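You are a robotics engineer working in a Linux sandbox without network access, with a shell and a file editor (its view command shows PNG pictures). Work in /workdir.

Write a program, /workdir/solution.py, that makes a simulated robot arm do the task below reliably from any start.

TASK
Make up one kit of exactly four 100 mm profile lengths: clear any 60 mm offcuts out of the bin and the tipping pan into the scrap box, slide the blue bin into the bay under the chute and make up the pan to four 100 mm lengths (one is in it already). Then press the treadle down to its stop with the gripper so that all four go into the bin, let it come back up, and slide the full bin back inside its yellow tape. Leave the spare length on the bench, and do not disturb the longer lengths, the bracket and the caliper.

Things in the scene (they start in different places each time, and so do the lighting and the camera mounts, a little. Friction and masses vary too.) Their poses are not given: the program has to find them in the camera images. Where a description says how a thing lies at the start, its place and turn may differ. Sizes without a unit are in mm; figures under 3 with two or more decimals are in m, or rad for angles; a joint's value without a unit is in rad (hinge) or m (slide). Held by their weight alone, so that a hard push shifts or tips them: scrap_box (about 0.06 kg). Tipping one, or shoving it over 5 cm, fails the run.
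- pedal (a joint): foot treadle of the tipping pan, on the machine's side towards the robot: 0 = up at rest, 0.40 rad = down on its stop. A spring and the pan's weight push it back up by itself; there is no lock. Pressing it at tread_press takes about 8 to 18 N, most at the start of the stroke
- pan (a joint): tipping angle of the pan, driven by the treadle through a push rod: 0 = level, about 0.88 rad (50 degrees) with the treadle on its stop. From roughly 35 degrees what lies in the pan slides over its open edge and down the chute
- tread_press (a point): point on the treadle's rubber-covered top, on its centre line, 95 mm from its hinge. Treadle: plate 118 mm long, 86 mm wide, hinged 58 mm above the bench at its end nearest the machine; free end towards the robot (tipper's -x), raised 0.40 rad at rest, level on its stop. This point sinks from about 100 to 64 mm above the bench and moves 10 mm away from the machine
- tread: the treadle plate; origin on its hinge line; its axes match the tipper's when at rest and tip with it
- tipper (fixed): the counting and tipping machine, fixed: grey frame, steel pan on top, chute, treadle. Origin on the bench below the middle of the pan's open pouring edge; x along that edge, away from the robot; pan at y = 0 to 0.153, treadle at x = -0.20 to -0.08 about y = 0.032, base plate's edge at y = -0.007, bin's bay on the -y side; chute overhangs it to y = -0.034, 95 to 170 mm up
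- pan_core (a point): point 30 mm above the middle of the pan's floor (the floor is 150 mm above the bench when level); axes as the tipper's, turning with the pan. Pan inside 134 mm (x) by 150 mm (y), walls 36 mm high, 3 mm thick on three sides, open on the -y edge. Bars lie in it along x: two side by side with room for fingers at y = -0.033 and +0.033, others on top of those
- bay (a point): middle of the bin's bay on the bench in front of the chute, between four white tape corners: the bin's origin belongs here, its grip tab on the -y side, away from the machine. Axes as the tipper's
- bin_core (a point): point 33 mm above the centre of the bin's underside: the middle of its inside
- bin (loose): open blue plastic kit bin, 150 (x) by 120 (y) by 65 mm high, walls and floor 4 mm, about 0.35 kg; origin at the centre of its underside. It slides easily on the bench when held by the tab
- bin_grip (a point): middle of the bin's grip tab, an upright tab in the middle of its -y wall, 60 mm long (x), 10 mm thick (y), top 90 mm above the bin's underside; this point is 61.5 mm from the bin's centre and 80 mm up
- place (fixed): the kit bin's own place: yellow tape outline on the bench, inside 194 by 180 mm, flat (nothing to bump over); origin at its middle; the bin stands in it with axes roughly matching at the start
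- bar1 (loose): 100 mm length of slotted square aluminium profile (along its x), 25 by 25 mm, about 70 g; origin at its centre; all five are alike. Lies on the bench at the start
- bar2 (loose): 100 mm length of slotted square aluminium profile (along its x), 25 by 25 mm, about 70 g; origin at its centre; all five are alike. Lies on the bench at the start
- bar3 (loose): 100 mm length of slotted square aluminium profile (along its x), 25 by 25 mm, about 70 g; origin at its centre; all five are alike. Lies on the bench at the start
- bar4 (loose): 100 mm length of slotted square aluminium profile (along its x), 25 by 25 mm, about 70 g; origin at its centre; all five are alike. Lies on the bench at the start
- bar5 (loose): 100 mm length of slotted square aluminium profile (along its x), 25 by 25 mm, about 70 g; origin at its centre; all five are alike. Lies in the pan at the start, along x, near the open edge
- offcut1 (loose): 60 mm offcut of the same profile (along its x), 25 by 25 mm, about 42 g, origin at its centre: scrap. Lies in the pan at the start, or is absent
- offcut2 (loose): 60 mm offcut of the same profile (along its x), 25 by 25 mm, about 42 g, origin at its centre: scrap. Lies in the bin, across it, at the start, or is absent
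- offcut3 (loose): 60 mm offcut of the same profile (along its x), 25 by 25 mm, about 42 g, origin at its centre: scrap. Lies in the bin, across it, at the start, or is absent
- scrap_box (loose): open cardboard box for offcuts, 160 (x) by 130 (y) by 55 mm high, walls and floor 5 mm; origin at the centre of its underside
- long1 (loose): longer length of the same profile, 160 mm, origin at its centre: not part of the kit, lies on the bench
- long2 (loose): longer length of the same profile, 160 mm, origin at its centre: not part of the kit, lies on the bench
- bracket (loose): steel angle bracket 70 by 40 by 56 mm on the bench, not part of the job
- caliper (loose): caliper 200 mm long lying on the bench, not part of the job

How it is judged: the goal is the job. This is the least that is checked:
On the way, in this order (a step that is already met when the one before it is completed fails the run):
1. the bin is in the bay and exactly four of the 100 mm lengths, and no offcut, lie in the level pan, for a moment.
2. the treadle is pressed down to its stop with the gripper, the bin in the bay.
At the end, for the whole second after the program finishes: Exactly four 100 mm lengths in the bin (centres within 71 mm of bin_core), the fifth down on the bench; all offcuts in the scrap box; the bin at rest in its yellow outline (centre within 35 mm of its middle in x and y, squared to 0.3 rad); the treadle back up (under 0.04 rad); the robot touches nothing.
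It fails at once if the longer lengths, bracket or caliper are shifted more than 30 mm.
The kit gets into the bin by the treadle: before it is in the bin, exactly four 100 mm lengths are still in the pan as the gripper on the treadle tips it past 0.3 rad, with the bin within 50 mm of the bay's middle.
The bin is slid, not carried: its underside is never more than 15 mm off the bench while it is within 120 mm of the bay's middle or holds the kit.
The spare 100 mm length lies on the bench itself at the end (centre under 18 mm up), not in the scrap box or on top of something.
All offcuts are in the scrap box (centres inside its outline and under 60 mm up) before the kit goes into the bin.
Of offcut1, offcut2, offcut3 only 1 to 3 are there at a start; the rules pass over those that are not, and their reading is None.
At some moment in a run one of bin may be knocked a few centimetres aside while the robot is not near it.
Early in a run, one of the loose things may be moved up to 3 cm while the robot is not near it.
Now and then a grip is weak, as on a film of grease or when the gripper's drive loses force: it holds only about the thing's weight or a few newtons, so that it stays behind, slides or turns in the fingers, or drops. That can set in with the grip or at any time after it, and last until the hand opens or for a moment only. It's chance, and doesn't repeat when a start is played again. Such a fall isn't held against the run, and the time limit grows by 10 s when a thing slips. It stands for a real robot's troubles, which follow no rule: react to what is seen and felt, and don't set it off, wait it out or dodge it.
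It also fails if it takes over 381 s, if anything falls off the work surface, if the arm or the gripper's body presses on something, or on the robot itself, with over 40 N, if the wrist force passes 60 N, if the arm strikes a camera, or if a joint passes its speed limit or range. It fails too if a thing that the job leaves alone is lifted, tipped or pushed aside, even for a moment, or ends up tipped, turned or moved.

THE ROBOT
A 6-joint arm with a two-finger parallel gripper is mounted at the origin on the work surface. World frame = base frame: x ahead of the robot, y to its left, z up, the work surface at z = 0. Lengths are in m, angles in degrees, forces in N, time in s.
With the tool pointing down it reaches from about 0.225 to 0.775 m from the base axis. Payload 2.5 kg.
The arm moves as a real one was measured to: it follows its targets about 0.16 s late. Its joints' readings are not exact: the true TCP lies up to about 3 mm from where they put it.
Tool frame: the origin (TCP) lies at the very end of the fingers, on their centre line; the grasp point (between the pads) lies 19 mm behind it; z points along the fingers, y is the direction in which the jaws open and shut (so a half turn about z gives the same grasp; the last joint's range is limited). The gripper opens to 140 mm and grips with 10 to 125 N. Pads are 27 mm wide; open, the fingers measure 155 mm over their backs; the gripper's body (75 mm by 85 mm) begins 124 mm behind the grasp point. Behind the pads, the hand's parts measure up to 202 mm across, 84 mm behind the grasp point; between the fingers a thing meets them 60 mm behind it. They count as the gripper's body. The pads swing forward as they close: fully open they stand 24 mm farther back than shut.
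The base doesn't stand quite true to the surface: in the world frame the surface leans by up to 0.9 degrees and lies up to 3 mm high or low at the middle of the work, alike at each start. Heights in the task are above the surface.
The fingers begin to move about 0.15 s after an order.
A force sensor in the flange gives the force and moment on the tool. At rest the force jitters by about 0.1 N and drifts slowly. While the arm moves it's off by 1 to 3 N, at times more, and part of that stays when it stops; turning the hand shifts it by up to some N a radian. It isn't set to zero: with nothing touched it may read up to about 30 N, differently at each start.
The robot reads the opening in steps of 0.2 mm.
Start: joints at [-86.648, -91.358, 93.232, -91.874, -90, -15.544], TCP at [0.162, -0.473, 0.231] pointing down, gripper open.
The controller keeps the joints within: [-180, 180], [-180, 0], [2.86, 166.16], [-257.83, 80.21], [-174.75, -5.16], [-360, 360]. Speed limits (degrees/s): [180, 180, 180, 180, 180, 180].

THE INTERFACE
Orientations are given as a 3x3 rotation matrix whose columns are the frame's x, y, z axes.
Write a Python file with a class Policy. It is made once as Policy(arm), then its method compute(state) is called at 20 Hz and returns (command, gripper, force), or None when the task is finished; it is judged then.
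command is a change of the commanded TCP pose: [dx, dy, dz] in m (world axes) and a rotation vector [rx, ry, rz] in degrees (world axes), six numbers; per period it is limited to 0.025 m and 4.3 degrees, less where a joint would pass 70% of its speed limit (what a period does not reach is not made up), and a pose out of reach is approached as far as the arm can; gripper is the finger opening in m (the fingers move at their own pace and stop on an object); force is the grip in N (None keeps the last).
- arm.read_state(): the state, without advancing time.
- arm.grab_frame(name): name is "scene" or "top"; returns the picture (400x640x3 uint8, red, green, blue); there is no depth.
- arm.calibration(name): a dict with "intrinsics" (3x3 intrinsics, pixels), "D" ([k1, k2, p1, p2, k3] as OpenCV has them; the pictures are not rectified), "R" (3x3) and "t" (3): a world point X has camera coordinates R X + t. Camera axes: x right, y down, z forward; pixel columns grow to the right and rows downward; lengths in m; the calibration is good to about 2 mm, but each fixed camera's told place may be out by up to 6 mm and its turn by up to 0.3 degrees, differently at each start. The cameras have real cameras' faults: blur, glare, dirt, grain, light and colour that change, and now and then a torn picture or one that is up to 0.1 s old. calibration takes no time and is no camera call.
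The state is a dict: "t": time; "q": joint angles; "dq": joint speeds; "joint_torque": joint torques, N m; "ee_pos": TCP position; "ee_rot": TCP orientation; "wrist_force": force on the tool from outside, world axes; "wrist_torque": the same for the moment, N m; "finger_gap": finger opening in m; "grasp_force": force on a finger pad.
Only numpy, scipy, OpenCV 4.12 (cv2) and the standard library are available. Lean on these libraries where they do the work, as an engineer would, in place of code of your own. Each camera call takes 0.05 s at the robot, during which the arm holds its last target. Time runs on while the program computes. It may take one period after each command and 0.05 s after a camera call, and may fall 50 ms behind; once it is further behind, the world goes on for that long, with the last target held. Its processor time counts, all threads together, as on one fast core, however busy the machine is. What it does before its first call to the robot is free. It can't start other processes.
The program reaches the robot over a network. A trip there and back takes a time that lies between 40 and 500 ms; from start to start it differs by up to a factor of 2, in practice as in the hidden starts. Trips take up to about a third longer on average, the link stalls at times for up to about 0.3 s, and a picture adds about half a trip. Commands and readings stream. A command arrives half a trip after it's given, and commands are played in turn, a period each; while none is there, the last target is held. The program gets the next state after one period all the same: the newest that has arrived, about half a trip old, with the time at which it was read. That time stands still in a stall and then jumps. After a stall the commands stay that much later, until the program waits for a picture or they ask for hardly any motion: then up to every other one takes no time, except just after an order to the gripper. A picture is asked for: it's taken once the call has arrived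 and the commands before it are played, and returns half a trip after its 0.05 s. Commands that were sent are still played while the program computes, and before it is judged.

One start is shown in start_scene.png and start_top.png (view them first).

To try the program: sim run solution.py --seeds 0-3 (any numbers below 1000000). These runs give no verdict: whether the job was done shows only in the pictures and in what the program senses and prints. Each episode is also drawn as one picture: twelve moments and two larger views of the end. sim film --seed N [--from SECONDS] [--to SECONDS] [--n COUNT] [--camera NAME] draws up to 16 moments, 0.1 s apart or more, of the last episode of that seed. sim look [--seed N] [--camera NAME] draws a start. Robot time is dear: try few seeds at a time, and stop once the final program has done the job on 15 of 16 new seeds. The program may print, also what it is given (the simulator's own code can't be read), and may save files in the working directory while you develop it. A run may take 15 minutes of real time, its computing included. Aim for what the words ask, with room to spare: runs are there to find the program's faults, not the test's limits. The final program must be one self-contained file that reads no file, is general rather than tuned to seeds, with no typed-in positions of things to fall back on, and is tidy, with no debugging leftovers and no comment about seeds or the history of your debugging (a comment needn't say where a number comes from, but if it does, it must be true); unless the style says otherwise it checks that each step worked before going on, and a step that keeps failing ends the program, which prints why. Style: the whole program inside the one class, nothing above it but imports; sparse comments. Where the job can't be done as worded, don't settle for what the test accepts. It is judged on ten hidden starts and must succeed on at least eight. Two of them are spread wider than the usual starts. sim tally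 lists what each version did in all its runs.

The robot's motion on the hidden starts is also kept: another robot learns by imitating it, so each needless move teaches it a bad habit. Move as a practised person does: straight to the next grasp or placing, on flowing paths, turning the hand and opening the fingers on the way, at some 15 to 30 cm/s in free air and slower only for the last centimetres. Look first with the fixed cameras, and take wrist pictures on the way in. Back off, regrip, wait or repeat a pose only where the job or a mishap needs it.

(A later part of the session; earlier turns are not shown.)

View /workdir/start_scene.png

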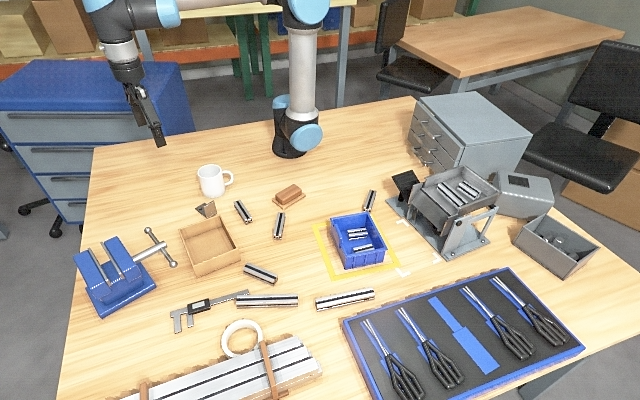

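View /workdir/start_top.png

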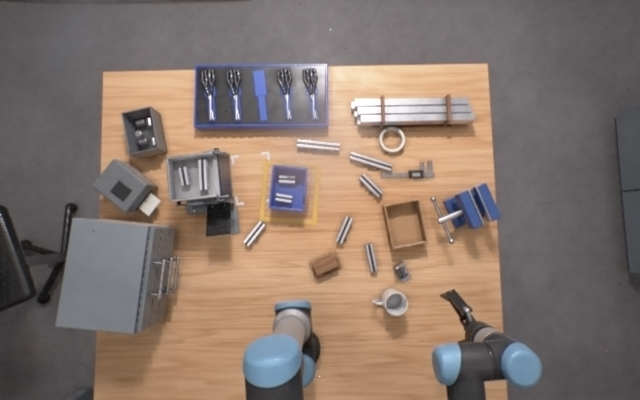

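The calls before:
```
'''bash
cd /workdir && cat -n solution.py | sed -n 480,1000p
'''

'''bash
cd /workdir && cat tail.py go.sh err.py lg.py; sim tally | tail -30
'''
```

```text
   480	        return not trouble
   481	
   482	    # ---- keeping track of things
   483	
   484	    def first_look(self):
   485	        for _ in range(3):
   486	            self.photograph("top", "scene")
   487	            self.frames["tipper"], self.frames["bin"] = self.find_tipper(), self.find_bin()
   488	            candidates = self.slot_candidates()
   489	            self.register_scene(candidates)
   490	            self.frames["box"], self.frames["place"] = self.find_box(), self.find_place()
   491	            self.parts = self.confirmed(candidates, may_be_stacked=False)
   492	            self.offcuts = sum(p.length == self.OFFCUT for p in self.parts)
   493	            if self.offcuts and len(self.bars("pan")) == 1 and len(self.bars("bench")) == self.KIT:
   494	                break
   495	        if len(self.bars("pan", "bench")) < self.KIT:
   496	            raise RuntimeError("fewer than four 100 mm lengths are in sight")
   497	        self.review(quick=True)
   498	
   499	    def look(self):
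   500	        self.photograph("scene", "top")
   501	        return self.review()
   502	
   503	    def glance(self):
   504	        self.photograph("scene")
   505	        return self.review(quick=True)
   506	
   507	    def review(self, quick=False, held=None):
   508	        """Checks in the latest pictures that everything in view is where it is thought to be."""
   509	        cams = [self.scene] if quick else [self.scene, self.top]
   510	        if not quick:
   511	            self.sight_cap()
   512	        bin_before = self.frames["bin"]
   513	        for thing in ("bin", "box"):
   514	            self.track(thing, cams)
   515	        for part in self.parts:
   516	            if part.where == "bin" and not self.bin_is_at(bin_before, 0.005):
   517	                part.lost = True
   518	            elif part.where != "box" and not part.covered:
   519	                part.lost = not self.still_there(part, cams)
   520	        if not any(p.lost for p in self.parts):
   521	            return True
   522	        return not quick and self.survey(held)
   523	
   524	    def survey(self, held=None):
   525	        """Finds the pieces afresh, keeping those that the arm hides; says whether all are accounted for."""
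   526	        for thing in ("bin", "box"):
   527	            self.track(thing, [self.scene, self.top])
   528	        old = self.parts
   529	        seen = [p for p in self.confirmed(self.slot_candidates()) if not (self.delivered and p.where == "bin")]
   530	        hidden = [p for p in old if not (p.lost or p.covered or self.in_view(self.top, p) or self.is_scrapped(p))
   531	                  and not any(self.overlap(p, q) for q in seen)]
   532	        scrapped = max([p for p in old if self.is_scrapped(p)], [p for p in seen if self.is_scrapped(p)], key=len)
   533	        self.parts = [p for p in seen if not self.is_scrapped(p)] + hidden + scrapped
   534	        everything = self.parts + [held] * (held is not None)
   535	        unseen = self.KIT + 1 - sum(p.length == self.BAR for p in everything)
   536	        if self.delivered:
   537	            self.delivered = min(unseen, self.KIT)
   538	            unseen -= self.delivered
   539	        for upper in self.bars("pan"):
   540	            if unseen > 0 and upper.z > self.FLOOR["pan"] + 0.04:
   541	                self.parts.append(self.new_part(upper.pose, upper.z - self.SIDE, self.BAR, "pan"))
   542	                self.parts[-1].covered = True
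   543	                unseen -= 1
   544	        offcuts = sum(p.length == self.OFFCUT for p in everything)
   545	        return unseen == 0 and offcuts >= self.offcuts
   546	
   547	    def is_scrapped(self, part):
   548	        return part.length == self.OFFCUT and part.where == "box"
   549	
   550	    def in_view(self, cam, part):
   551	        return self.sample(cam.clear, self.project(cam, self.footprint(part)[None])).mean() > 0.98
   552	
   553	    def overlap(self, a, b):
   554	        centre_line = self.put(self.grid(np.linspace(-0.4, 0.4, 5) * a.length, [0], [a.z]), a.pose)
   555	        local = [self.relative(b.pose, self.along_ray(point, b.z))[:2] for point in centre_line]
   556	        return (np.abs(local) < [b.length / 2, 0.021]).all(1).mean() > 0.5
   557	
   558	    def still_there(self, part, cams):
   559	        """Whether a piece is where it should be, as far as the cameras can see it; refines its pose."""
   560	        if any(cam is self.top for cam in cams) and self.in_view(self.top, part):
   561	            seen = self.examine(part.pose, part.z, part.where)
   562	            if not seen or seen.length != part.length or np.hypot(*(seen.pose - part.pose)[:2]) > 0.015:
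   563	                return False
   564	            part.pose = seen.pose
   565	        if not self.in_view(self.scene, part):
   566	            return True
   567	        score = self.scene_score(part.pose, part.z, part.length, 0.004)
   568	        if part.usual is None:
   569	            part.usual = max(score, 1.5 * (part.where == "pan"))
   570	        return score > 0.6 * part.usual - 0.3
   571	
   572	    def track(self, thing, cams):
   573	        pose = self.frames[thing]
   574	        scorers = [(cam, *self.edge_scorer(thing, cam, pose)) for cam in cams]
   575	        scorers = [(cam, score) for cam, score, share in scorers if share > 0.55]
   576	        if not scorers:
   577	            return
   578	
   579	        def score(poses):
   580	            return np.mean([s(poses) for _, s in scorers], 0)
   581	        found, value = self.climb(score, pose, 0.002)
   582	        if value < 0.85 * np.mean([cam.usual.setdefault(thing, s(found[None])[0]) for cam, s in scorers]):
   583	            poses = pose + self.grid(*[np.arange(-0.06, 0.061, 0.005)] * 2, np.arange(-0.32, 0.33, 0.08))
   584	            far, far_value = self.climb(score, poses[score(poses).argmax()], 0.003)
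   585	            if far_value > value + 0.1:
   586	                found = far
   587	        self.frames[thing] = found
   588	
   589	    def sight_cap(self):
   590	        """Compares where the top camera sees the round cap above the wrist with where the joints put it."""
   591	        cap = self.measured_hand()[:3] + self.CAP_HEIGHT * self.SLOPE[2]
   592	        eye = -self.top.t @ self.top.R
   593	        slant = np.hypot(*(cap - eye)[:2]) / (eye - cap)[2]
   594	        cyan = np.exp(self.top.colour) @ np.float32([-1, 1.3, -0.3])
   595	        angles = np.arange(32) * np.pi / 16
   596	        rings = np.array([np.c_[r * np.cos(angles), r * np.sin(angles), np.full(32, cap[2])]
   597	                          for r in self.CAP_RADIUS + np.array([-0.006, -0.002, 0.002, 0.006])])
   598	        level = np.median(self.sample(cyan, self.project(self.top, rings * [0.4, 0.4, 1] + [*cap[:2], 0])))
   599	
   600	        def score(poses):
   601	            shades = np.clip(self.sample(cyan, self.project(self.top, self.put(rings, poses))) / level, 0.15, 0.75)
   602	            return shades.mean(2) @ [1, 1, -1, -1]
   603	        if level > 8 and slant < 0.7:
   604	            seen, contrast = self.climb(score, np.r_[cap[:2], 0], 0.003, turn=0)
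   605	            if contrast > 0.4:
   606	                pixel = self.project(self.top, np.r_[seen[:2], cap[2]])
   607	                self.cap_sightings += [(cap, pixel, axis / (0.4 + 3 * slant ** 2)) for axis in np.eye(2)]
   608	                self.true_top = self.adjusted(self.top, self.cap_sightings, 1)
   609	
   610	    # ---- geometry
   611	
   612	    @staticmethod
   613	    def put(points, pose):
   614	        """Points given in the frame of a pose (or of each of many poses), in the bench's frame."""
   615	        points, pose = np.asarray(points, float), np.asarray(pose, float)
   616	        x, y, yaw = (pose[..., i].reshape(pose.shape[:-1] + (1,) * (points.ndim - 1)) for i in range(3))
   617	        c, s = np.cos(yaw), np.sin(yaw)
   618	        u, v = points[..., 0], points[..., 1]
   619	        result = np.empty(pose.shape[:-1] + points.shape)
   620	        result[..., 0], result[..., 1], result[..., 2] = x + c * u - s * v, y + s * u + c * v, points[..., 2]
   621	        return result
   622	
   623	    def compose(self, frame, local):
   624	        return self.put(local, frame) + [0, 0, frame[2]]
   625	
   626	    def relative(self, frame, pose):
   627	        return self.put(np.asarray(pose) - frame, [0, 0, -frame[2]])
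   628	
   629	    @staticmethod
   630	    def half_turn(angle):
   631	        return (angle + np.pi / 2) % np.pi - np.pi / 2
   632	
   633	    @staticmethod
   634	    def grid(*axes):
   635	        return np.stack(np.meshgrid(*axes, indexing="ij"), -1).reshape(-1, len(axes))
   636	
   637	    @staticmethod
   638	    def rectangle(half_x, half_y, z, y=0.0):
   639	        return np.array([(-half_x, y - half_y, z), (-half_x, y + half_y, z), (half_x, y + half_y, z), (half_x, y - half_y, z)])
   640	
   641	    @staticmethod
   642	    def edges(points, closed=True):
   643	        pairs = np.stack([points, np.roll(points, -1, 0)], 1)
   644	        return pairs if closed else pairs[:-1]
   645	
   646	    @staticmethod
   647	    def dotted(edges, count):
   648	        return np.linspace(edges[:, 0], edges[:, 1], count, axis=1)
   649	
   650	    @staticmethod
   651	    def in_reach(points):
   652	        radius = np.hypot(points[..., 0], points[..., 1])
   653	        return (radius > 0.2) & (radius < 0.86) & (points[..., 0] > 0.1)
   654	
   655	    # ---- cameras
   656	
   657	    @staticmethod
   658	    def project(cam, points):
   659	        x, y, z = (cam.R @ points.reshape(-1, 3).T + cam.t[:, None]).astype(np.float32)
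   660	        x, y = x / z, y / z
   661	        r2 = x * x + y * y
   662	        stretch = 1 + r2 * (cam.D[0] + r2 * cam.D[1])
   663	        pixels = np.stack([cam.K[0, 0] * stretch * x + cam.K[0, 2], cam.K[1, 1] * stretch * y + cam.K[1, 2]], 1)
   664	        return pixels.reshape(points.shape[:-1] + (2,))
   665	
   666	    def along_ray(self, point, z):
   667	        """The point at height z that the top camera sees in line with the given one."""
   668	        eye = -self.top.t @ self.top.R
   669	        return eye + (point - eye) * (z - eye[2]) / (point[2] - eye[2])
   670	
   671	    def at_height(self, pose, z, new_z):
   672	        return np.r_[self.along_ray(np.r_[pose[:2], z], new_z)[:2], pose[2]]
   673	
   674	    @staticmethod
   675	    def sample(image, pixels):
   676	        flat = pixels.astype(np.float32).reshape(len(pixels), -1, 2)
   677	        values = cv2.remap(image, flat, None, cv2.INTER_LINEAR, borderMode=cv2.BORDER_REPLICATE)
   678	        return values.reshape(pixels.shape[:-1] + image.shape[2:])
   679	
   680	    def plan_view(self, cam, image, frame, half_x, half_y, z, step):
   681	        xs, ys = (np.arange(-round(h / step), round(h / step) + 1) * step for h in (half_x, half_y))
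   682	        points = self.put(self.grid(xs, ys, [z]).reshape(len(xs), len(ys), 3), frame)
   683	        return self.sample(image, self.project(cam, points)), points
   684	
   685	    def photograph(self, *names):
   686	        pictures = [self.arm.grab_frame(name) for name in names]
   687	        self.state = self.arm.read_state()
   688	        for name, picture in zip(names, pictures):
   689	            cam, picture = self.cams[name], picture.astype(np.float32) + 12
   690	            cam.colour, cam.grey = np.log(picture), np.log(picture @ np.float32([0.2, 0.4, 0.4]))
   691	            cam.blue = cv2.GaussianBlur(np.tanh(1.5 * cam.colour @ self.BLUE), (0, 0), 0.8)[..., None]
   692	            cam.wood = np.median(self.plan_view(cam, cam.colour, [0.45, 0, 0], 0.3, 0.5, 0, 0.02)[0] @ self.BLUE)
   693	            cam.clear = self.clear_of_arm(cam)
   694	
   695	    def clear_of_arm(self, cam):
   696	        """1 where the arm does not cover the picture."""
   697	        q = np.radians(self.state["q"])
   698	        out, left, up = Rotation.from_euler("z", q[0]).as_matrix().T
   699	        shoulder = 0.1625 * up
   700	        elbow = shoulder + 0.425 * (np.cos(q[1]) * out - np.sin(q[1]) * up)
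   701	        wrist = elbow + 0.3922 * (np.cos(q[1] + q[2]) * out - np.sin(q[1] + q[2]) * up)
   702	        tip, jaw = self.state["ee_pos"], self.state["ee_rot"][:, 1]
   703	        limbs = [(shoulder + 0.138 * left, elbow + 0.138 * left, 0.06), (elbow - 0.02 * left, elbow + 0.16 * left, 0.06),
   704	                 (elbow, wrist, 0.045), (wrist - 0.02 * left, wrist + 0.133 * left, 0.045),
   705	                 (wrist + 0.133 * left - 0.02 * out, tip + 0.344 * up, 0.045), (tip + 0.36 * up, tip + 0.17 * up, 0.045)]
   706	        for side in (jaw, -jaw):
   707	            finger = tip + side * (self.state["finger_gap"] / 2 + 0.005)
   708	            limbs += [(finger + 0.005 * up, finger + 0.08 * up, 0.012),
   709	                      (finger + 0.012 * side + 0.09 * up, tip + 0.045 * side + 0.17 * up, 0.02)]
   710	        clear = np.ones(cam.grey.shape, np.float32)
   711	        for a, b, radius in limbs:
   712	            points = (np.linspace(a, b, 16) - self.BENCH) @ self.SLOPE
   713	            radii = radius * cam.K[0, 0] / (points @ cam.R[2] + cam.t[2]) + 3
   714	            for pixel, r in zip(self.project(cam, points), radii):
   715	                cv2.circle(clear, (int(pixel[0]), int(pixel[1])), int(r), 0, -1)
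   716	        return clear
   717	
   718	    def adjusted(self, cam, sightings, slack):
   719	        """The camera moved, within its tolerance, to fit sightings (point, pixel, direction weighted by its accuracy)."""
   720	        points, pixels, directions = map(np.array, zip(*sightings))
   721	
   722	        def moved(x):
   723	            turn = Rotation.from_rotvec(x[:3] * slack * 0.0025).as_matrix()
   724	            return SimpleNamespace(K=cam.K, D=cam.D, R=turn @ cam.R, t=turn @ cam.t + x[3:] * slack * 0.003)
   725	
   726	        def residuals(x):
   727	            return np.r_[((self.project(moved(x - 1), points) - pixels) * directions).sum(1), x - 1]
   728	        return moved(least_squares(residuals, np.ones(6), diff_step=0.05, loss="soft_l1", f_scale=2, max_nfev=15).x - 1)
   729	
   730	    def register_scene(self, parts):
   731	        """Brings the scene camera into agreement with the top one: by the machine and the bin, then by the slots."""
   732	        told, sightings = SimpleNamespace(**vars(self.scene)), []
   733	
   734	        def adjust():
   735	            moved = self.adjusted(told, sightings, 1.6)
   736	            self.scene.R, self.scene.t = moved.R, moved.t
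   737	
   738	        for thing, weight, marks in (("tipper", 2.5, [(0, 0.15, 0.18), (0.1, 0, 0.05), (-0.18, 0.03, 0.1)]),
   739	                                     ("bin", 1.5, [(0, 0, 0.04)])):
   740	            pose = self.frames[thing]
   741	            score, _ = self.edge_scorer(thing, self.scene, pose)
< truncated lines 263-277 >
...in, the box and the tape by their outlines
   757	
   758	    def outline(self, thing, cam, pose):
   759	        """The edges of a thing that a camera sees, in the thing's own frame."""
   760	        if thing == "tipper":
   761	            rim = [self.edges(self.rectangle(0.067 + d, 0.07 + d / 2, 0.187, 0.08 + d / 2), False) for d in (0, 0.008)]
   762	            tread = self.edges(np.array([(-0.1, -0.011, 0.07), (-0.193, -0.011, 0.109), (-0.193, 0.075, 0.109),
   763	                                         (-0.1, 0.075, 0.07)]), False)
   764	            lip = [[(-0.06, 0, 0.15), (0.06, 0, 0.15)]]
   765	            if cam is self.top:
   766	                return np.concatenate(rim + [tread, lip])
   767	            base = self.edges(np.array([(-0.04, -0.007, 0), (0.106, -0.007, 0), (0.106, 0.17, 0)]), False)
   768	            return np.concatenate(rim + [tread[:2], lip, base])
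   769	        if thing == "bin":
   770	            rim, foot, inside = self.rectangle(0.078, 0.064, 0.065, -0.001), self.rectangle(0.07, 0.057, 0), []
   771	        else:
   772	            rim, foot = self.rectangle(0.08, 0.065, 0.055), self.rectangle(0.08, 0.065, 0)
   773	            inside = [self.edges(self.rectangle(0.075, 0.06, 0.055))]
   774	        corners = np.r_[rim, foot]
   775	        hull = cv2.convexHull(self.project(cam, self.put(corners, pose)).astype(np.float32), returnPoints=False)
   776	        return np.concatenate([self.edges(corners[hull[:, 0]])] + inside)
   777	
   778	    def edge_scorer(self, thing, cam, pose):
   779	        """A function that rates poses by the contrast along a thing's edges, and the share of them in view."""
   780	        model = self.outline(thing, cam, pose)
   781	        along = np.linspace(0.1, 0.9, 12, dtype=np.float32)[:, None]
   782	        image, half_width = (cam.blue, 1.8) if thing == "bin" else (cam.colour, 0.8)
   783	
   784	        def trace(poses):
   785	            ends = self.project(cam, self.put(model, poses)).astype(np.float32)
   786	            run = ends[:, :, 1:] - ends[:, :, :1]
   787	            across = run[..., ::-1] * np.float32([half_width, -half_width]) / np.linalg.norm(run, axis=-1, keepdims=True)
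   788	            return ends[:, :, :1] + run * along, across
   789	
   790	        line = trace(pose[None])[0][0]
   791	        lengths = np.linalg.norm(line[:, -1] - line[:, 0], axis=-1)
   792	        weight = self.sample(cam.clear, line) * lengths[:, None]
   793	        total = weight.sum(1) + 1e-6
   794	
   795	        def score(poses):
   796	            line, across = trace(poses)
   797	            step = self.sample(image, line + across) - self.sample(image, line - across)
   798	            contrast = np.linalg.norm((weight[:, None] @ step)[:, :, 0], axis=-1) / total
   799	            return np.log1p(contrast / 0.1) @ total / total.sum()
   800	        return score, total.sum() / (len(along) * lengths.sum())
   801	
   802	    def climb(self, score, pose, step, turn=8):
   803	        """Coarse-to-fine search for the best pose within some four steps."""
   804	        moves = np.unique(self.grid(*[np.arange(-2, 3)] * 3) * [1, 1, turn], axis=0)
   805	        while step > 0.0004:
   806	            poses = pose + moves * step
   807	            scores = score(poses)
   808	            pose, step = poses[scores.argmax()], step / 2
   809	        return pose, scores.max()
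   810	
   811	    def rectangles(self, cams, half_x, half_y, z, turns, tint, count):
   812	        """The likeliest poses within reach of a level rectangle at height z."""
   813	        step, found = 0.005, []
   814	        plans = [self.plan_view(cam, cam.colour, [0.5, 0, 0], 0.45, 0.68, z, step)[0] @ tint for cam in cams]
   815	        size = plans[0].shape[1::-1]
   816	        middle = (np.array(size) - 1) / 2
   817	        for yaw in turns:
   818	            turn, total = cv2.getRotationMatrix2D(tuple(middle), -np.degrees(yaw), 1), 0
   819	            for plan in plans:
   820	                view = cv2.warpAffine(plan, turn, size, borderMode=cv2.BORDER_REPLICATE)
   821	                for axis, half, other in ((0, half_x, half_y), (1, half_y, half_x)):
   822	                    n = int(1.7 * other / step) | 1
   823	                    mid = cv2.blur(view, (1, n) if axis else (n, 1)).reshape(plan.shape)
   824	                    before, after = np.roll(mid, 1, axis), np.roll(mid, -1, axis)
   825	                    energy = ((before - after) ** 2 + (2 * mid - before - after) ** 2) @ np.ones(plan.shape[2], np.float32)
   826	                    energy = np.log(np.sqrt(energy) + 0.04)
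   827	                    total = total + np.roll(energy, round(half / step), axis) + np.roll(energy, -round(half / step), axis)
   828	            rows, columns = np.nonzero(total == cv2.dilate(total, np.ones((7, 7))))
   829	            poses = self.compose([0.5, 0, yaw], np.c_[rows - middle[1], columns - middle[0], 0 * rows] * step)
   830	            found.append(np.c_[poses, total[rows, columns]][self.in_reach(poses)])
   831	        found, best = np.concatenate(found), []
   832	        while len(best) < count:
   833	            best.append(found[found[:, 3].argmax(), :3])
   834	            found = found[np.hypot(*(found[:, :2] - best[-1][:2]).T) > 0.015]
   835	        return best
   836	
   837	    def best_fit(self, thing, cams, guesses, least):
   838	        fits = []
   839	        for guess in guesses:
   840	            scorers = [self.edge_scorer(thing, cam, guess)[0] for cam in cams]
   841	            fits.append(self.climb(lambda poses: np.mean([s(poses) for s in scorers], 0), guess, 0.005))
   842	        pose, score = max(fits, key=lambda f: f[1], default=(None, 0))
   843	        if score < least:
   844	            raise RuntimeError("the %s cannot be found" % thing)
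   845	        return pose
   846	
   847	    def blueness(self, points):
   848	        """How much bluer than the bench's wood the top picture is at the points."""
   849	        return (self.sample(self.top.colour, self.project(self.top, points)) @ self.BLUE)[..., 0] - self.top.wood
   850	
   851	    def find_tipper(self):
   852	        rims = self.rectangles([self.top], 0.071, 0.077, 0.187, np.arange(-0.6, 0.61, 0.1), self.COLOUR, 10)
   853	        return self.best_fit("tipper", [self.top], [self.compose(p, [0, -0.077, 0]) for p in rims], 0.7)
   854	
   855	    def find_bin(self):
   856	        rims = self.rectangles([self.top], 0.08, 0.062, 0.065, np.arange(-0.7, 0.71, 0.14), self.BLUE, 4)
   857	        return self.best_fit("bin", [self.top], rims, 0.7)
   858	
   859	    def find_box(self):
   860	        cams, floor = [self.top, self.scene], self.grid(*[np.linspace(-0.05, 0.05, 9)] * 2, [0.03])[None]
   861	        rims = self.rectangles(cams, 0.078, 0.063, 0.055, np.arange(-1.5, 1.6, 0.125), self.COLOUR, 40)
   862	        rims = [p for p in rims if np.percentile(self.blueness(self.put(floor, p)), 60) < 0.17
   863	                and self.holder(np.r_[p[:2], 0.055]) in ("bench", "box")]
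   864	        return self.best_fit("box", cams, rims[:6], 0.6)
   865	
   866	    def find_place(self):
   867	        """The yellow outline, which lies around the bin at the start."""
   868	        rings = np.array([self.dotted(self.edges(self.rectangle(0.097 + d, 0.09 + d, 0)), 10) for d in (-0.007, 0.008, 0.023)])
   869	        views = [(cam, cam.colour @ np.float32([0.3, 0.7, -1])) for cam in (self.top, self.scene)]
   870	
   871	        def score(poses):
   872	            points, total = self.put(rings, poses), 0
   873	            for cam, yellow in views:
   874	                inner, tape, outer = np.moveaxis(self.sample(yellow, self.project(cam, points)), 1, 0)
   875	                total = total + np.clip(tape - np.maximum(inner, outer), -0.05, 0.2).mean((1, 2))
   876	            return total
   877	        poses = self.frames["bin"] + self.grid(*[np.arange(-0.056, 0.057, 0.007)] * 2, np.arange(-0.35, 0.36, 0.07))
   878	        return self.climb(score, poses[score(poses).argmax()], 0.002)[0]
   879	
   880	    # ---- finding lengths of profile by their dark slot
   881	
   882	    def stripes(self, cam, poses, z, stations, offsets):
   883	        """The brightness of lengthwise stripes, for each pose at each station along it."""
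   884	        along = np.add.outer(stations, [-0.003, 0, 0.003]).ravel()
   885	        grey = self.sample(cam.grey, self.project(cam, self.put(self.grid(along, offsets, [z]), poses)))
   886	        return grey.reshape(len(poses), len(stations), 3, len(offsets)).mean(2)
   887	
   888	    def slot_depth(self, cam, poses, z, stations):
   889	        left, slot, right = np.moveaxis(self.stripes(cam, poses, z, stations, [-0.008, 0, 0.008]), 2, 0)
   890	        return 0.7 * np.minimum(left, right) + 0.15 * (left + right) - slot
   891	
   892	    def slot_score(self, cam, poses, z, length):
   893	        return np.arcsinh(self.slot_depth(cam, poses, z, np.linspace(-0.38, 0.38, 7) * length) / 0.15).mean(1)
   894	
   895	    def scene_score(self, pose, z, length, slack):
   896	        poses = self.compose(pose, self.grid([0], np.arange(-slack, slack + 1e-6, 0.001), [-0.04, 0, 0.04]))
   897	        return self.slot_score(self.scene, poses, z, length).max()
   898	
   899	    def trace_slot(self, pose, z):
   900	        """Pose, length and contrast of the slot that runs through a spot of the top picture."""
   901	        stations, length = np.arange(-0.16, 0.161, 0.002), 0.04
   902	        for spread in (0.001, 0.0004):
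   903	            poses = self.compose(pose, self.grid([0], np.arange(-4, 5) * spread, np.arange(-4, 5) * 0.001 / length))
   904	            pose = poses[self.slot_score(self.top, poses, z, length).argmax()]
   905	            depth = self.slot_depth(self.top, pose[None], z, stations)[0]
   906	            contrast = np.median(depth[abs(stations) < 0.4 * length])
   907	            faint = stations[depth < 0.4 * contrast]
   908	            low, high = faint[faint < 0].max(initial=-0.16), faint[faint > 0].min(initial=0.16)
   909	            pose, length = self.compose(pose, [(low + high) / 2, 0, 0]), max(high - low - 0.004, 0.02)
   910	        return pose, length, contrast
   911	
   912	    def slot_spots(self):
   913	        """Where the top picture has a dark line between two light grey ones, strongest first."""
   914	        view, points = self.plan_view(self.top, self.top.grey, [0.46, 0, 0], 0.36, 0.65, self.SIDE, 0.003)
   915	        turns, answers = np.arange(20) * np.pi / 20, []
   916	        for yaw in turns:
   917	            u, v, _ = self.put(self.grid(*[np.arange(-7, 8)] * 2, [0]), [0, 0, -yaw]).T
   918	            line = (np.exp(-2.5 * v ** 2) * (abs(u) < 7.4)).reshape(15, 15)
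   919	            mid = cv2.filter2D(view, -1, line / line.sum())
   920	            flanks = [cv2.warpAffine(mid, np.array([[1, 0, d * np.cos(yaw)], [0, 1, -d * np.sin(yaw)]]), mid.shape[::-1])
   921	                      for d in (-2.75, 2.75)]
   922	            answers.append(np.minimum(*flanks) - mid)
   923	        answers = np.array(answers)
   924	        best = answers.max(0)
   925	        peaks = (best == cv2.dilate(best, np.ones((7, 7)))) & (best > 0.07) & self.in_reach(points)
   926	        spots = np.c_[points[peaks][:, :2], turns[answers[:, peaks].argmax(0)]][np.argsort(-best[peaks])]
   927	        blue = self.blueness(self.put(self.grid([-0.012, 0, 0.012], [-0.008, 0.008], [self.SIDE]), spots))
   928	        blue = blue.reshape(-1, 3, 2).mean(1)
   929	        return spots[(blue.min(1) > 0.04) & (blue.max(1) < 0.85)]
   930	
   931	    def holder(self, point):
   932	        """What lies under a point seen by the top camera."""
   933	        for where, thing, half, middle in (("pan", "tipper", (0.064, 0.077), 0.07), ("bin", "bin", (0.075, 0.06), 0),
   934	                                           ("box", "box", (0.08, 0.065), 0)):
   935	            if thing in self.frames:
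   936	                local = self.relative(self.frames[thing], self.along_ray(point, self.FLOOR[where] + self.SIDE))
   937	                if (abs(local[:2] - [0, middle]) < half).all():
   938	                    return where
   939	        return "bench"
   940	
   941	    def examine(self, pose, z, where):
   942	        """The length of profile whose slot the top camera sees near a pose, if there is one."""
   943	        pose, length, contrast = self.trace_slot(pose, z)
   944	        part = self.new_part(pose, z, min((self.OFFCUT, self.BAR, self.LONG), key=lambda n: abs(n - length)), where)
   945	        outer_left, left, right, outer_right = self.stripes(
   946	            self.top, pose[None], z, np.linspace(-0.35, 0.35, 7) * part.length, [-0.017, -0.008, 0.008, 0.017])[0].mean(0)
   947	        stands_out = min(left - outer_left, right - outer_right)
   948	        misfit, lopsided = abs(length - part.length), abs(left - right)
   949	        part.plain = stands_out > 0.2 * contrast and misfit < 0.007 and lopsided < 0.12 * contrast
   950	        part.merit = contrast + 0.3 * stands_out
   951	        return part if contrast > 0.15 and misfit < 0.011 and lopsided < 0.3 * contrast and stands_out > -0.06 else None
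   952	
   953	    def slot_candidates(self):
   954	        found = []
   955	        for spot in self.slot_spots()[:60]:
   956	            if any((abs(self.relative(self.at_height(p.pose, p.z, self.SIDE), spot)[:2]) < [p.length / 2, 0.005]).all()
   957	                   for p in found):
   958	                continue
   959	            where = self.holder(np.r_[spot[:2], self.SIDE])
   960	            z = self.FLOOR[where] + self.SIDE
   961	            part = self.examine(self.at_height(spot, self.SIDE, z), z, where)
   962	            if part and self.in_view(self.top, part):
   963	                found.append(part)
   964	        return found
   965	
   966	    def confirmed(self, candidates, may_be_stacked=True):
   967	        """The candidates that are plain to see or that the scene camera sees too, which also tells their height."""
   968	        found = []
   969	        for part in candidates:
   970	            score = self.scene_score(part.pose, part.z, part.length, 0.003)
   971	            raised = self.at_height(part.pose, part.z, part.z + self.SIDE)
   972	            raised_score = self.scene_score(raised, part.z + self.SIDE, part.length, 0.003)
   973	            if may_be_stacked and raised_score > max(score + 0.8, 1.5):
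   974	                part.pose, part.z, score = raised, part.z + self.SIDE, raised_score
   975	            part.merit += 0.1 * score
   976	            if score > 1.0 or part.plain:
   977	                found.append(part)
   978	        parts = []
   979	        for part in sorted(found, key=lambda p: -p.merit):
   980	            if not any(self.overlap(part, other) for other in parts):
   981	                parts.append(part)
   982	        return parts
```

```text

import pickle, copy, os, time, traceback
Base=Policy
class Rec:
    def __init__(s,arm,o): s.a=arm;s.o=o
    def read_state(s): return s.a.read_state()
    def calibration(s,n): return s.a.calibration(n)
    def grab_frame(s,n):
        im=s.a.grab_frame(n); f=s.o.f.name[:-4]+'_%d.bmp'%s.o.f.tell(); cv2.imwrite(f,im); s.o.put_log(('pic',n,f,s.a.read_state())); return im
class Policy(Base):
    MAX_MISHAPS=4
    def __init__(s,arm):
        st=arm.read_state(); cal={n:arm.calibration(n) for n in('top','scene')}
        s.f=open('/workdir/log/run_%d_%04d.pkl'%(time.time()%1e5,abs(cal['top']['t'][0])*1e7%1e4),'wb'); s.put_log(('cal',cal,st)); print('log',s.f.name)
        Base.__init__(s,Rec(arm,s))
    def put_log(s,x): pickle.dump(x,s.f); s.f.flush()
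    def snap(s,tag,r): s.put_log(('belief',tag,r,s.state,copy.deepcopy(s.frames),[{k:v for k,v in vars(p).items()} for p in s.parts],{n:(c.R,c.t) for n,c in list(s.cams.items())+[('true',s.true_top)]}))
    def compute(s,st):
        r=Base.compute(s,st); s.put_log(('st',st,s.hand.copy(),s.opening)); return r
    def review(s,*a,**k):
        before=[(p,p.pose.copy()) for p in s.parts]; fr=copy.deepcopy(s.frames); s.before=before
        r=Base.review(s,*a,**k); s.snap('look',r)
        for n in fr:
            if np.hypot(*(fr[n]-s.frames[n])[:2])>.007: print('  %.1f'%s.state['t'],n,'moved',((s.frames[n]-fr[n])*1e3).round())
        for p,q in before:
            if p.where=='pan' and getattr(p,'fresh',0) and (p.pose!=q).any(): p.fresh=0; print('    placed err',(s.relative(q,p.pose)[:2]*1e3).round(1))
            if p.lost or np.hypot(*(p.pose-q)[:2])>.004: print('  %.1f'%s.state['t'],p.where,p.length,q.round(3),'lost' if p.lost else ((p.pose-q)*1e3).round())
        return r
    def survey(s,*a,**k):
        r=Base.survey(s,*a,**k); s.snap('survey',r); print('  %.1f survey'%s.state['t'],r,' '.join('%s%d%s'%(p.where[:3],p.length*1000,'^'*int(p.z>s.FLOOR[p.where]+.03)) for p in sorted(s.parts,key=lambda p:(p.length,p.where)))); return r
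    def next_step(s):
        r=Base.next_step(s)
        if r is not None:
            L=r.gi_frame.f_locals;p=L.get('part'); s.put_log(('step',r.__name__,s.state['t']))
            print('%.1f'%s.state['t'],r.__name__,(p.where,p.length,p.pose.round(3).tolist()) if p else '', 'cal',((s.to_robot([.5,0],0)-[.5,0])*1e3).round(1))
        return r
    def new_part(s,*a):
        p=Base.new_part(s,*a); p.fresh=s.state['t']>5 and s.opening<.05; return p
    def feel_for_stop(s,free):
        t=s.state['t']; r=yield from Base.feel_for_stop(s,free); print('    stop',r,s.measured_hand()[2].round(4),round(s.state['t']-t,1),(s.state['wrist_force'][2]-free).round(1)); return r
#!/bin/bash
cd /workdir; cat solution.py tail.py > dev.py; sim run dev.py --seeds $1 | tee -a runs.txt
from lg import *
def edge(P,im,a,b):
    a=np.array(a);b=np.array(b);u=(b-a)/np.linalg.norm(b-a);n=np.array([-u[1],u[0],0])
    o=np.arange(-.025,.025,.0005); Q=a+np.linspace(0,1,60)[:,None,None]*(b-a)+o[None,:,None]*n
    g=P.sample(im.astype(np.float32)[...,0],P.project(P.top,Q)).mean(0)
    dg=np.abs(np.gradient(g)); i=dg.argmax(); w=dg[max(i-10,0):i+11]**2; return (o[max(i-10,0):i+11]*w).sum()/w.sum()*1000
for f in sys.argv[1:] or sorted(glob.glob('/workdir/log/run_*.pkl')):
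    L=read(f);B=[x for x in L if x[0]=='belief']
    if len(B)<4: continue
    P,pics=at(L,0);ex=-(edge(P,pics['top'],[1.06,-.65,0],[1.06,-.3,0])+edge(P,pics['top'],[1.06,.4,0],[1.06,.65,0]))/2;ey=(edge(P,pics['top'],[.5,-.75,0],[.9,-.75,0])+edge(P,pics['top'],[.7,.75,0],[.9,.75,0]))/2
    P,_=at(L,B[3][3]['t']);out='%s edge (%.1f %.1f) cal %s'%(f[-14:-4],ex,ey,((P.to_robot([.55,-.05],0)-[.55,-.05])*1e3).round(1))
    done=[];new={}
    for b in B:
        for p in b[5]:
            if p['where']=='box' and p['z']<.04 and not any(np.allclose(p['pose'],q) for q in done) and 'merit' not in p:
                done.append(p['pose']);new[len(done)]=p
        if new and b[3]['ee_pos'][1]>-.12:
            P,_=at(L,b[3]['t']-.001)
            for k,p in list(new.items()):
                if P.in_view(P.top,NS(**p)):
                    s=P.examine(p['pose'],p['z'],'box')
                    if s: out+='  box %s'%((s.pose-p['pose'])[:2]*1e3).round(1);del new[k]
    print(out)
from t1 import *
import glob
from types import SimpleNamespace as NS
def read(f):
    if not f.startswith('/'): f=glob.glob('/workdir/log/run_*%s.pkl'%f)[0]
    L=[];h=open(f,'rb')
    while 1:
        try: x=pickle.load(h)
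        except Exception: return L
        if x[0]=='pic' and isinstance(x[2],str): x=(x[0],x[1],cv2.imread(x[2]),x[3])
        L.append(x)
def at(L,t):
    """policy with the beliefs and pictures of the first belief record at or after t"""
    pics={}
    for x in L:
        if x[0]=='pic': pics[x[1]]=x[2]
        if x[0]=='belief' and x[3]['t']>=t: break
    P=Policy(Arm({'cal':L[0][1],'st':x[3],'top':[pics['top']],'scene':[pics['scene']]}))
    P.frames=dict(x[4]);P.parts=[NS(**p) for p in x[5]];P.scene.R,P.scene.t=x[6]['scene']
    P.true_top=NS(K=P.top.K,D=P.top.D,R=x[6]['true'][0],t=x[6]['true'][1])
    P.photograph('top','scene');return P,pics
def show(f,ts,over=True):
    L=read(f);ims=[]
    for t in ts:
        P,pics=at(L,t);print(P.state['t'])
        if over: ims+=[draw(P,P.top,pics['top'],3)[300:960,380:1400],draw(P,P.scene,pics['scene'],3)[330:990,480:1500]]
        else: ims+=[cv2.resize(pics[n],None,fx=3,fy=3,interpolation=cv2.INTER_CUBIC)[a:a+660,b:b+1020] for n,a,b in(('top',300,380),('scene',330,480))]
    cv2.imwrite('pics/a.png',grid(ims,2))
def trace(f,t0,t1,k=1):
    for x in [x for x in read(f) if x[0]=='st' and t0<=x[1]['t']<=t1][::k]:
        s=x[1];print('%.2f'%s['t'],(x[2][:3]*1e3).round(1),(((s['ee_pos']-Policy.BENCH)@Policy.SLOPE)*1e3).round(1),s['wrist_force'].round(1),s['wrist_torque'].round(2),np.round(x[2][3:],2),np.round(s['ee_rot'][:,2][:2],2),round(x[3]*1e3),round(s['finger_gap']*1e3,1),round(s['grasp_force'],1))
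if __name__=='__main__':
    a=sys.argv
    if a[1]=='tr': trace(a[2],float(a[3]),float(a[4]),int(a[5]) if len(a)>5 else 1)
    else: show(a[2],[float(t) for t in a[3:]],a[1]=='ov')
version 1, grab.py: 12 runs, on seeds 0-11; peak wrist force 0 N, highest fall 0 mm, largest shift of a thing to be left alone 0 mm
version 2, exp1.py: 1 runs, on seeds 0; peak wrist force 86 N, highest fall 0 mm, largest shift of a thing to be left alone 0 mm
version 3, exp1.py: 1 runs, on seeds 0; peak wrist force 61 N, highest fall 0 mm, largest shift of a thing to be left alone 0 mm
version 4, exp2.py: 3 runs, on seeds 0-1,7; peak wrist force 75 N, highest fall 0 mm, largest shift of a thing to be left alone 0 mm
version 5, dev.py: 1 runs, on seeds 0; peak wrist force 1 N, highest fall 0 mm, largest shift of a thing to be left alone 0 mm
version 6, dev.py: 1 runs, on seeds 0; peak wrist force 53 N, highest fall 101 mm, largest shift of a thing to be left alone 0 mm
version 7, dev.py: 1 runs, on seeds 0; peak wrist force 30 N, highest fall 138 mm, largest shift of a thing to be left alone 0 mm
version 8, dev.py: 4 runs, on seeds 1-4; peak wrist force 61 N, highest fall 130 mm, largest shift of a thing to be left alone 0 mm
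version 9, exp3.py: 2 runs, on seeds 1,4; peak wrist force 40 N, highest fall 0 mm, largest shift of a thing to be left alone 0 mm
version 10, dev.py: 4 runs, on seeds 1,4-6; peak wrist force 63 N, highest fall 130 mm, largest shift of a thing to be left alone 0 mm
version 11, exp4.py: 1 runs, on seeds 1; peak wrist force 1 N, highest fall 0 mm, largest shift of a thing to be left alone 0 mm
version 12, dev.py: 4 runs, on seeds 4-7; peak wrist force 69 N, highest fall 116 mm, largest shift of a thing to be left alone 0 mm
The program as it stands hasn't run.
```

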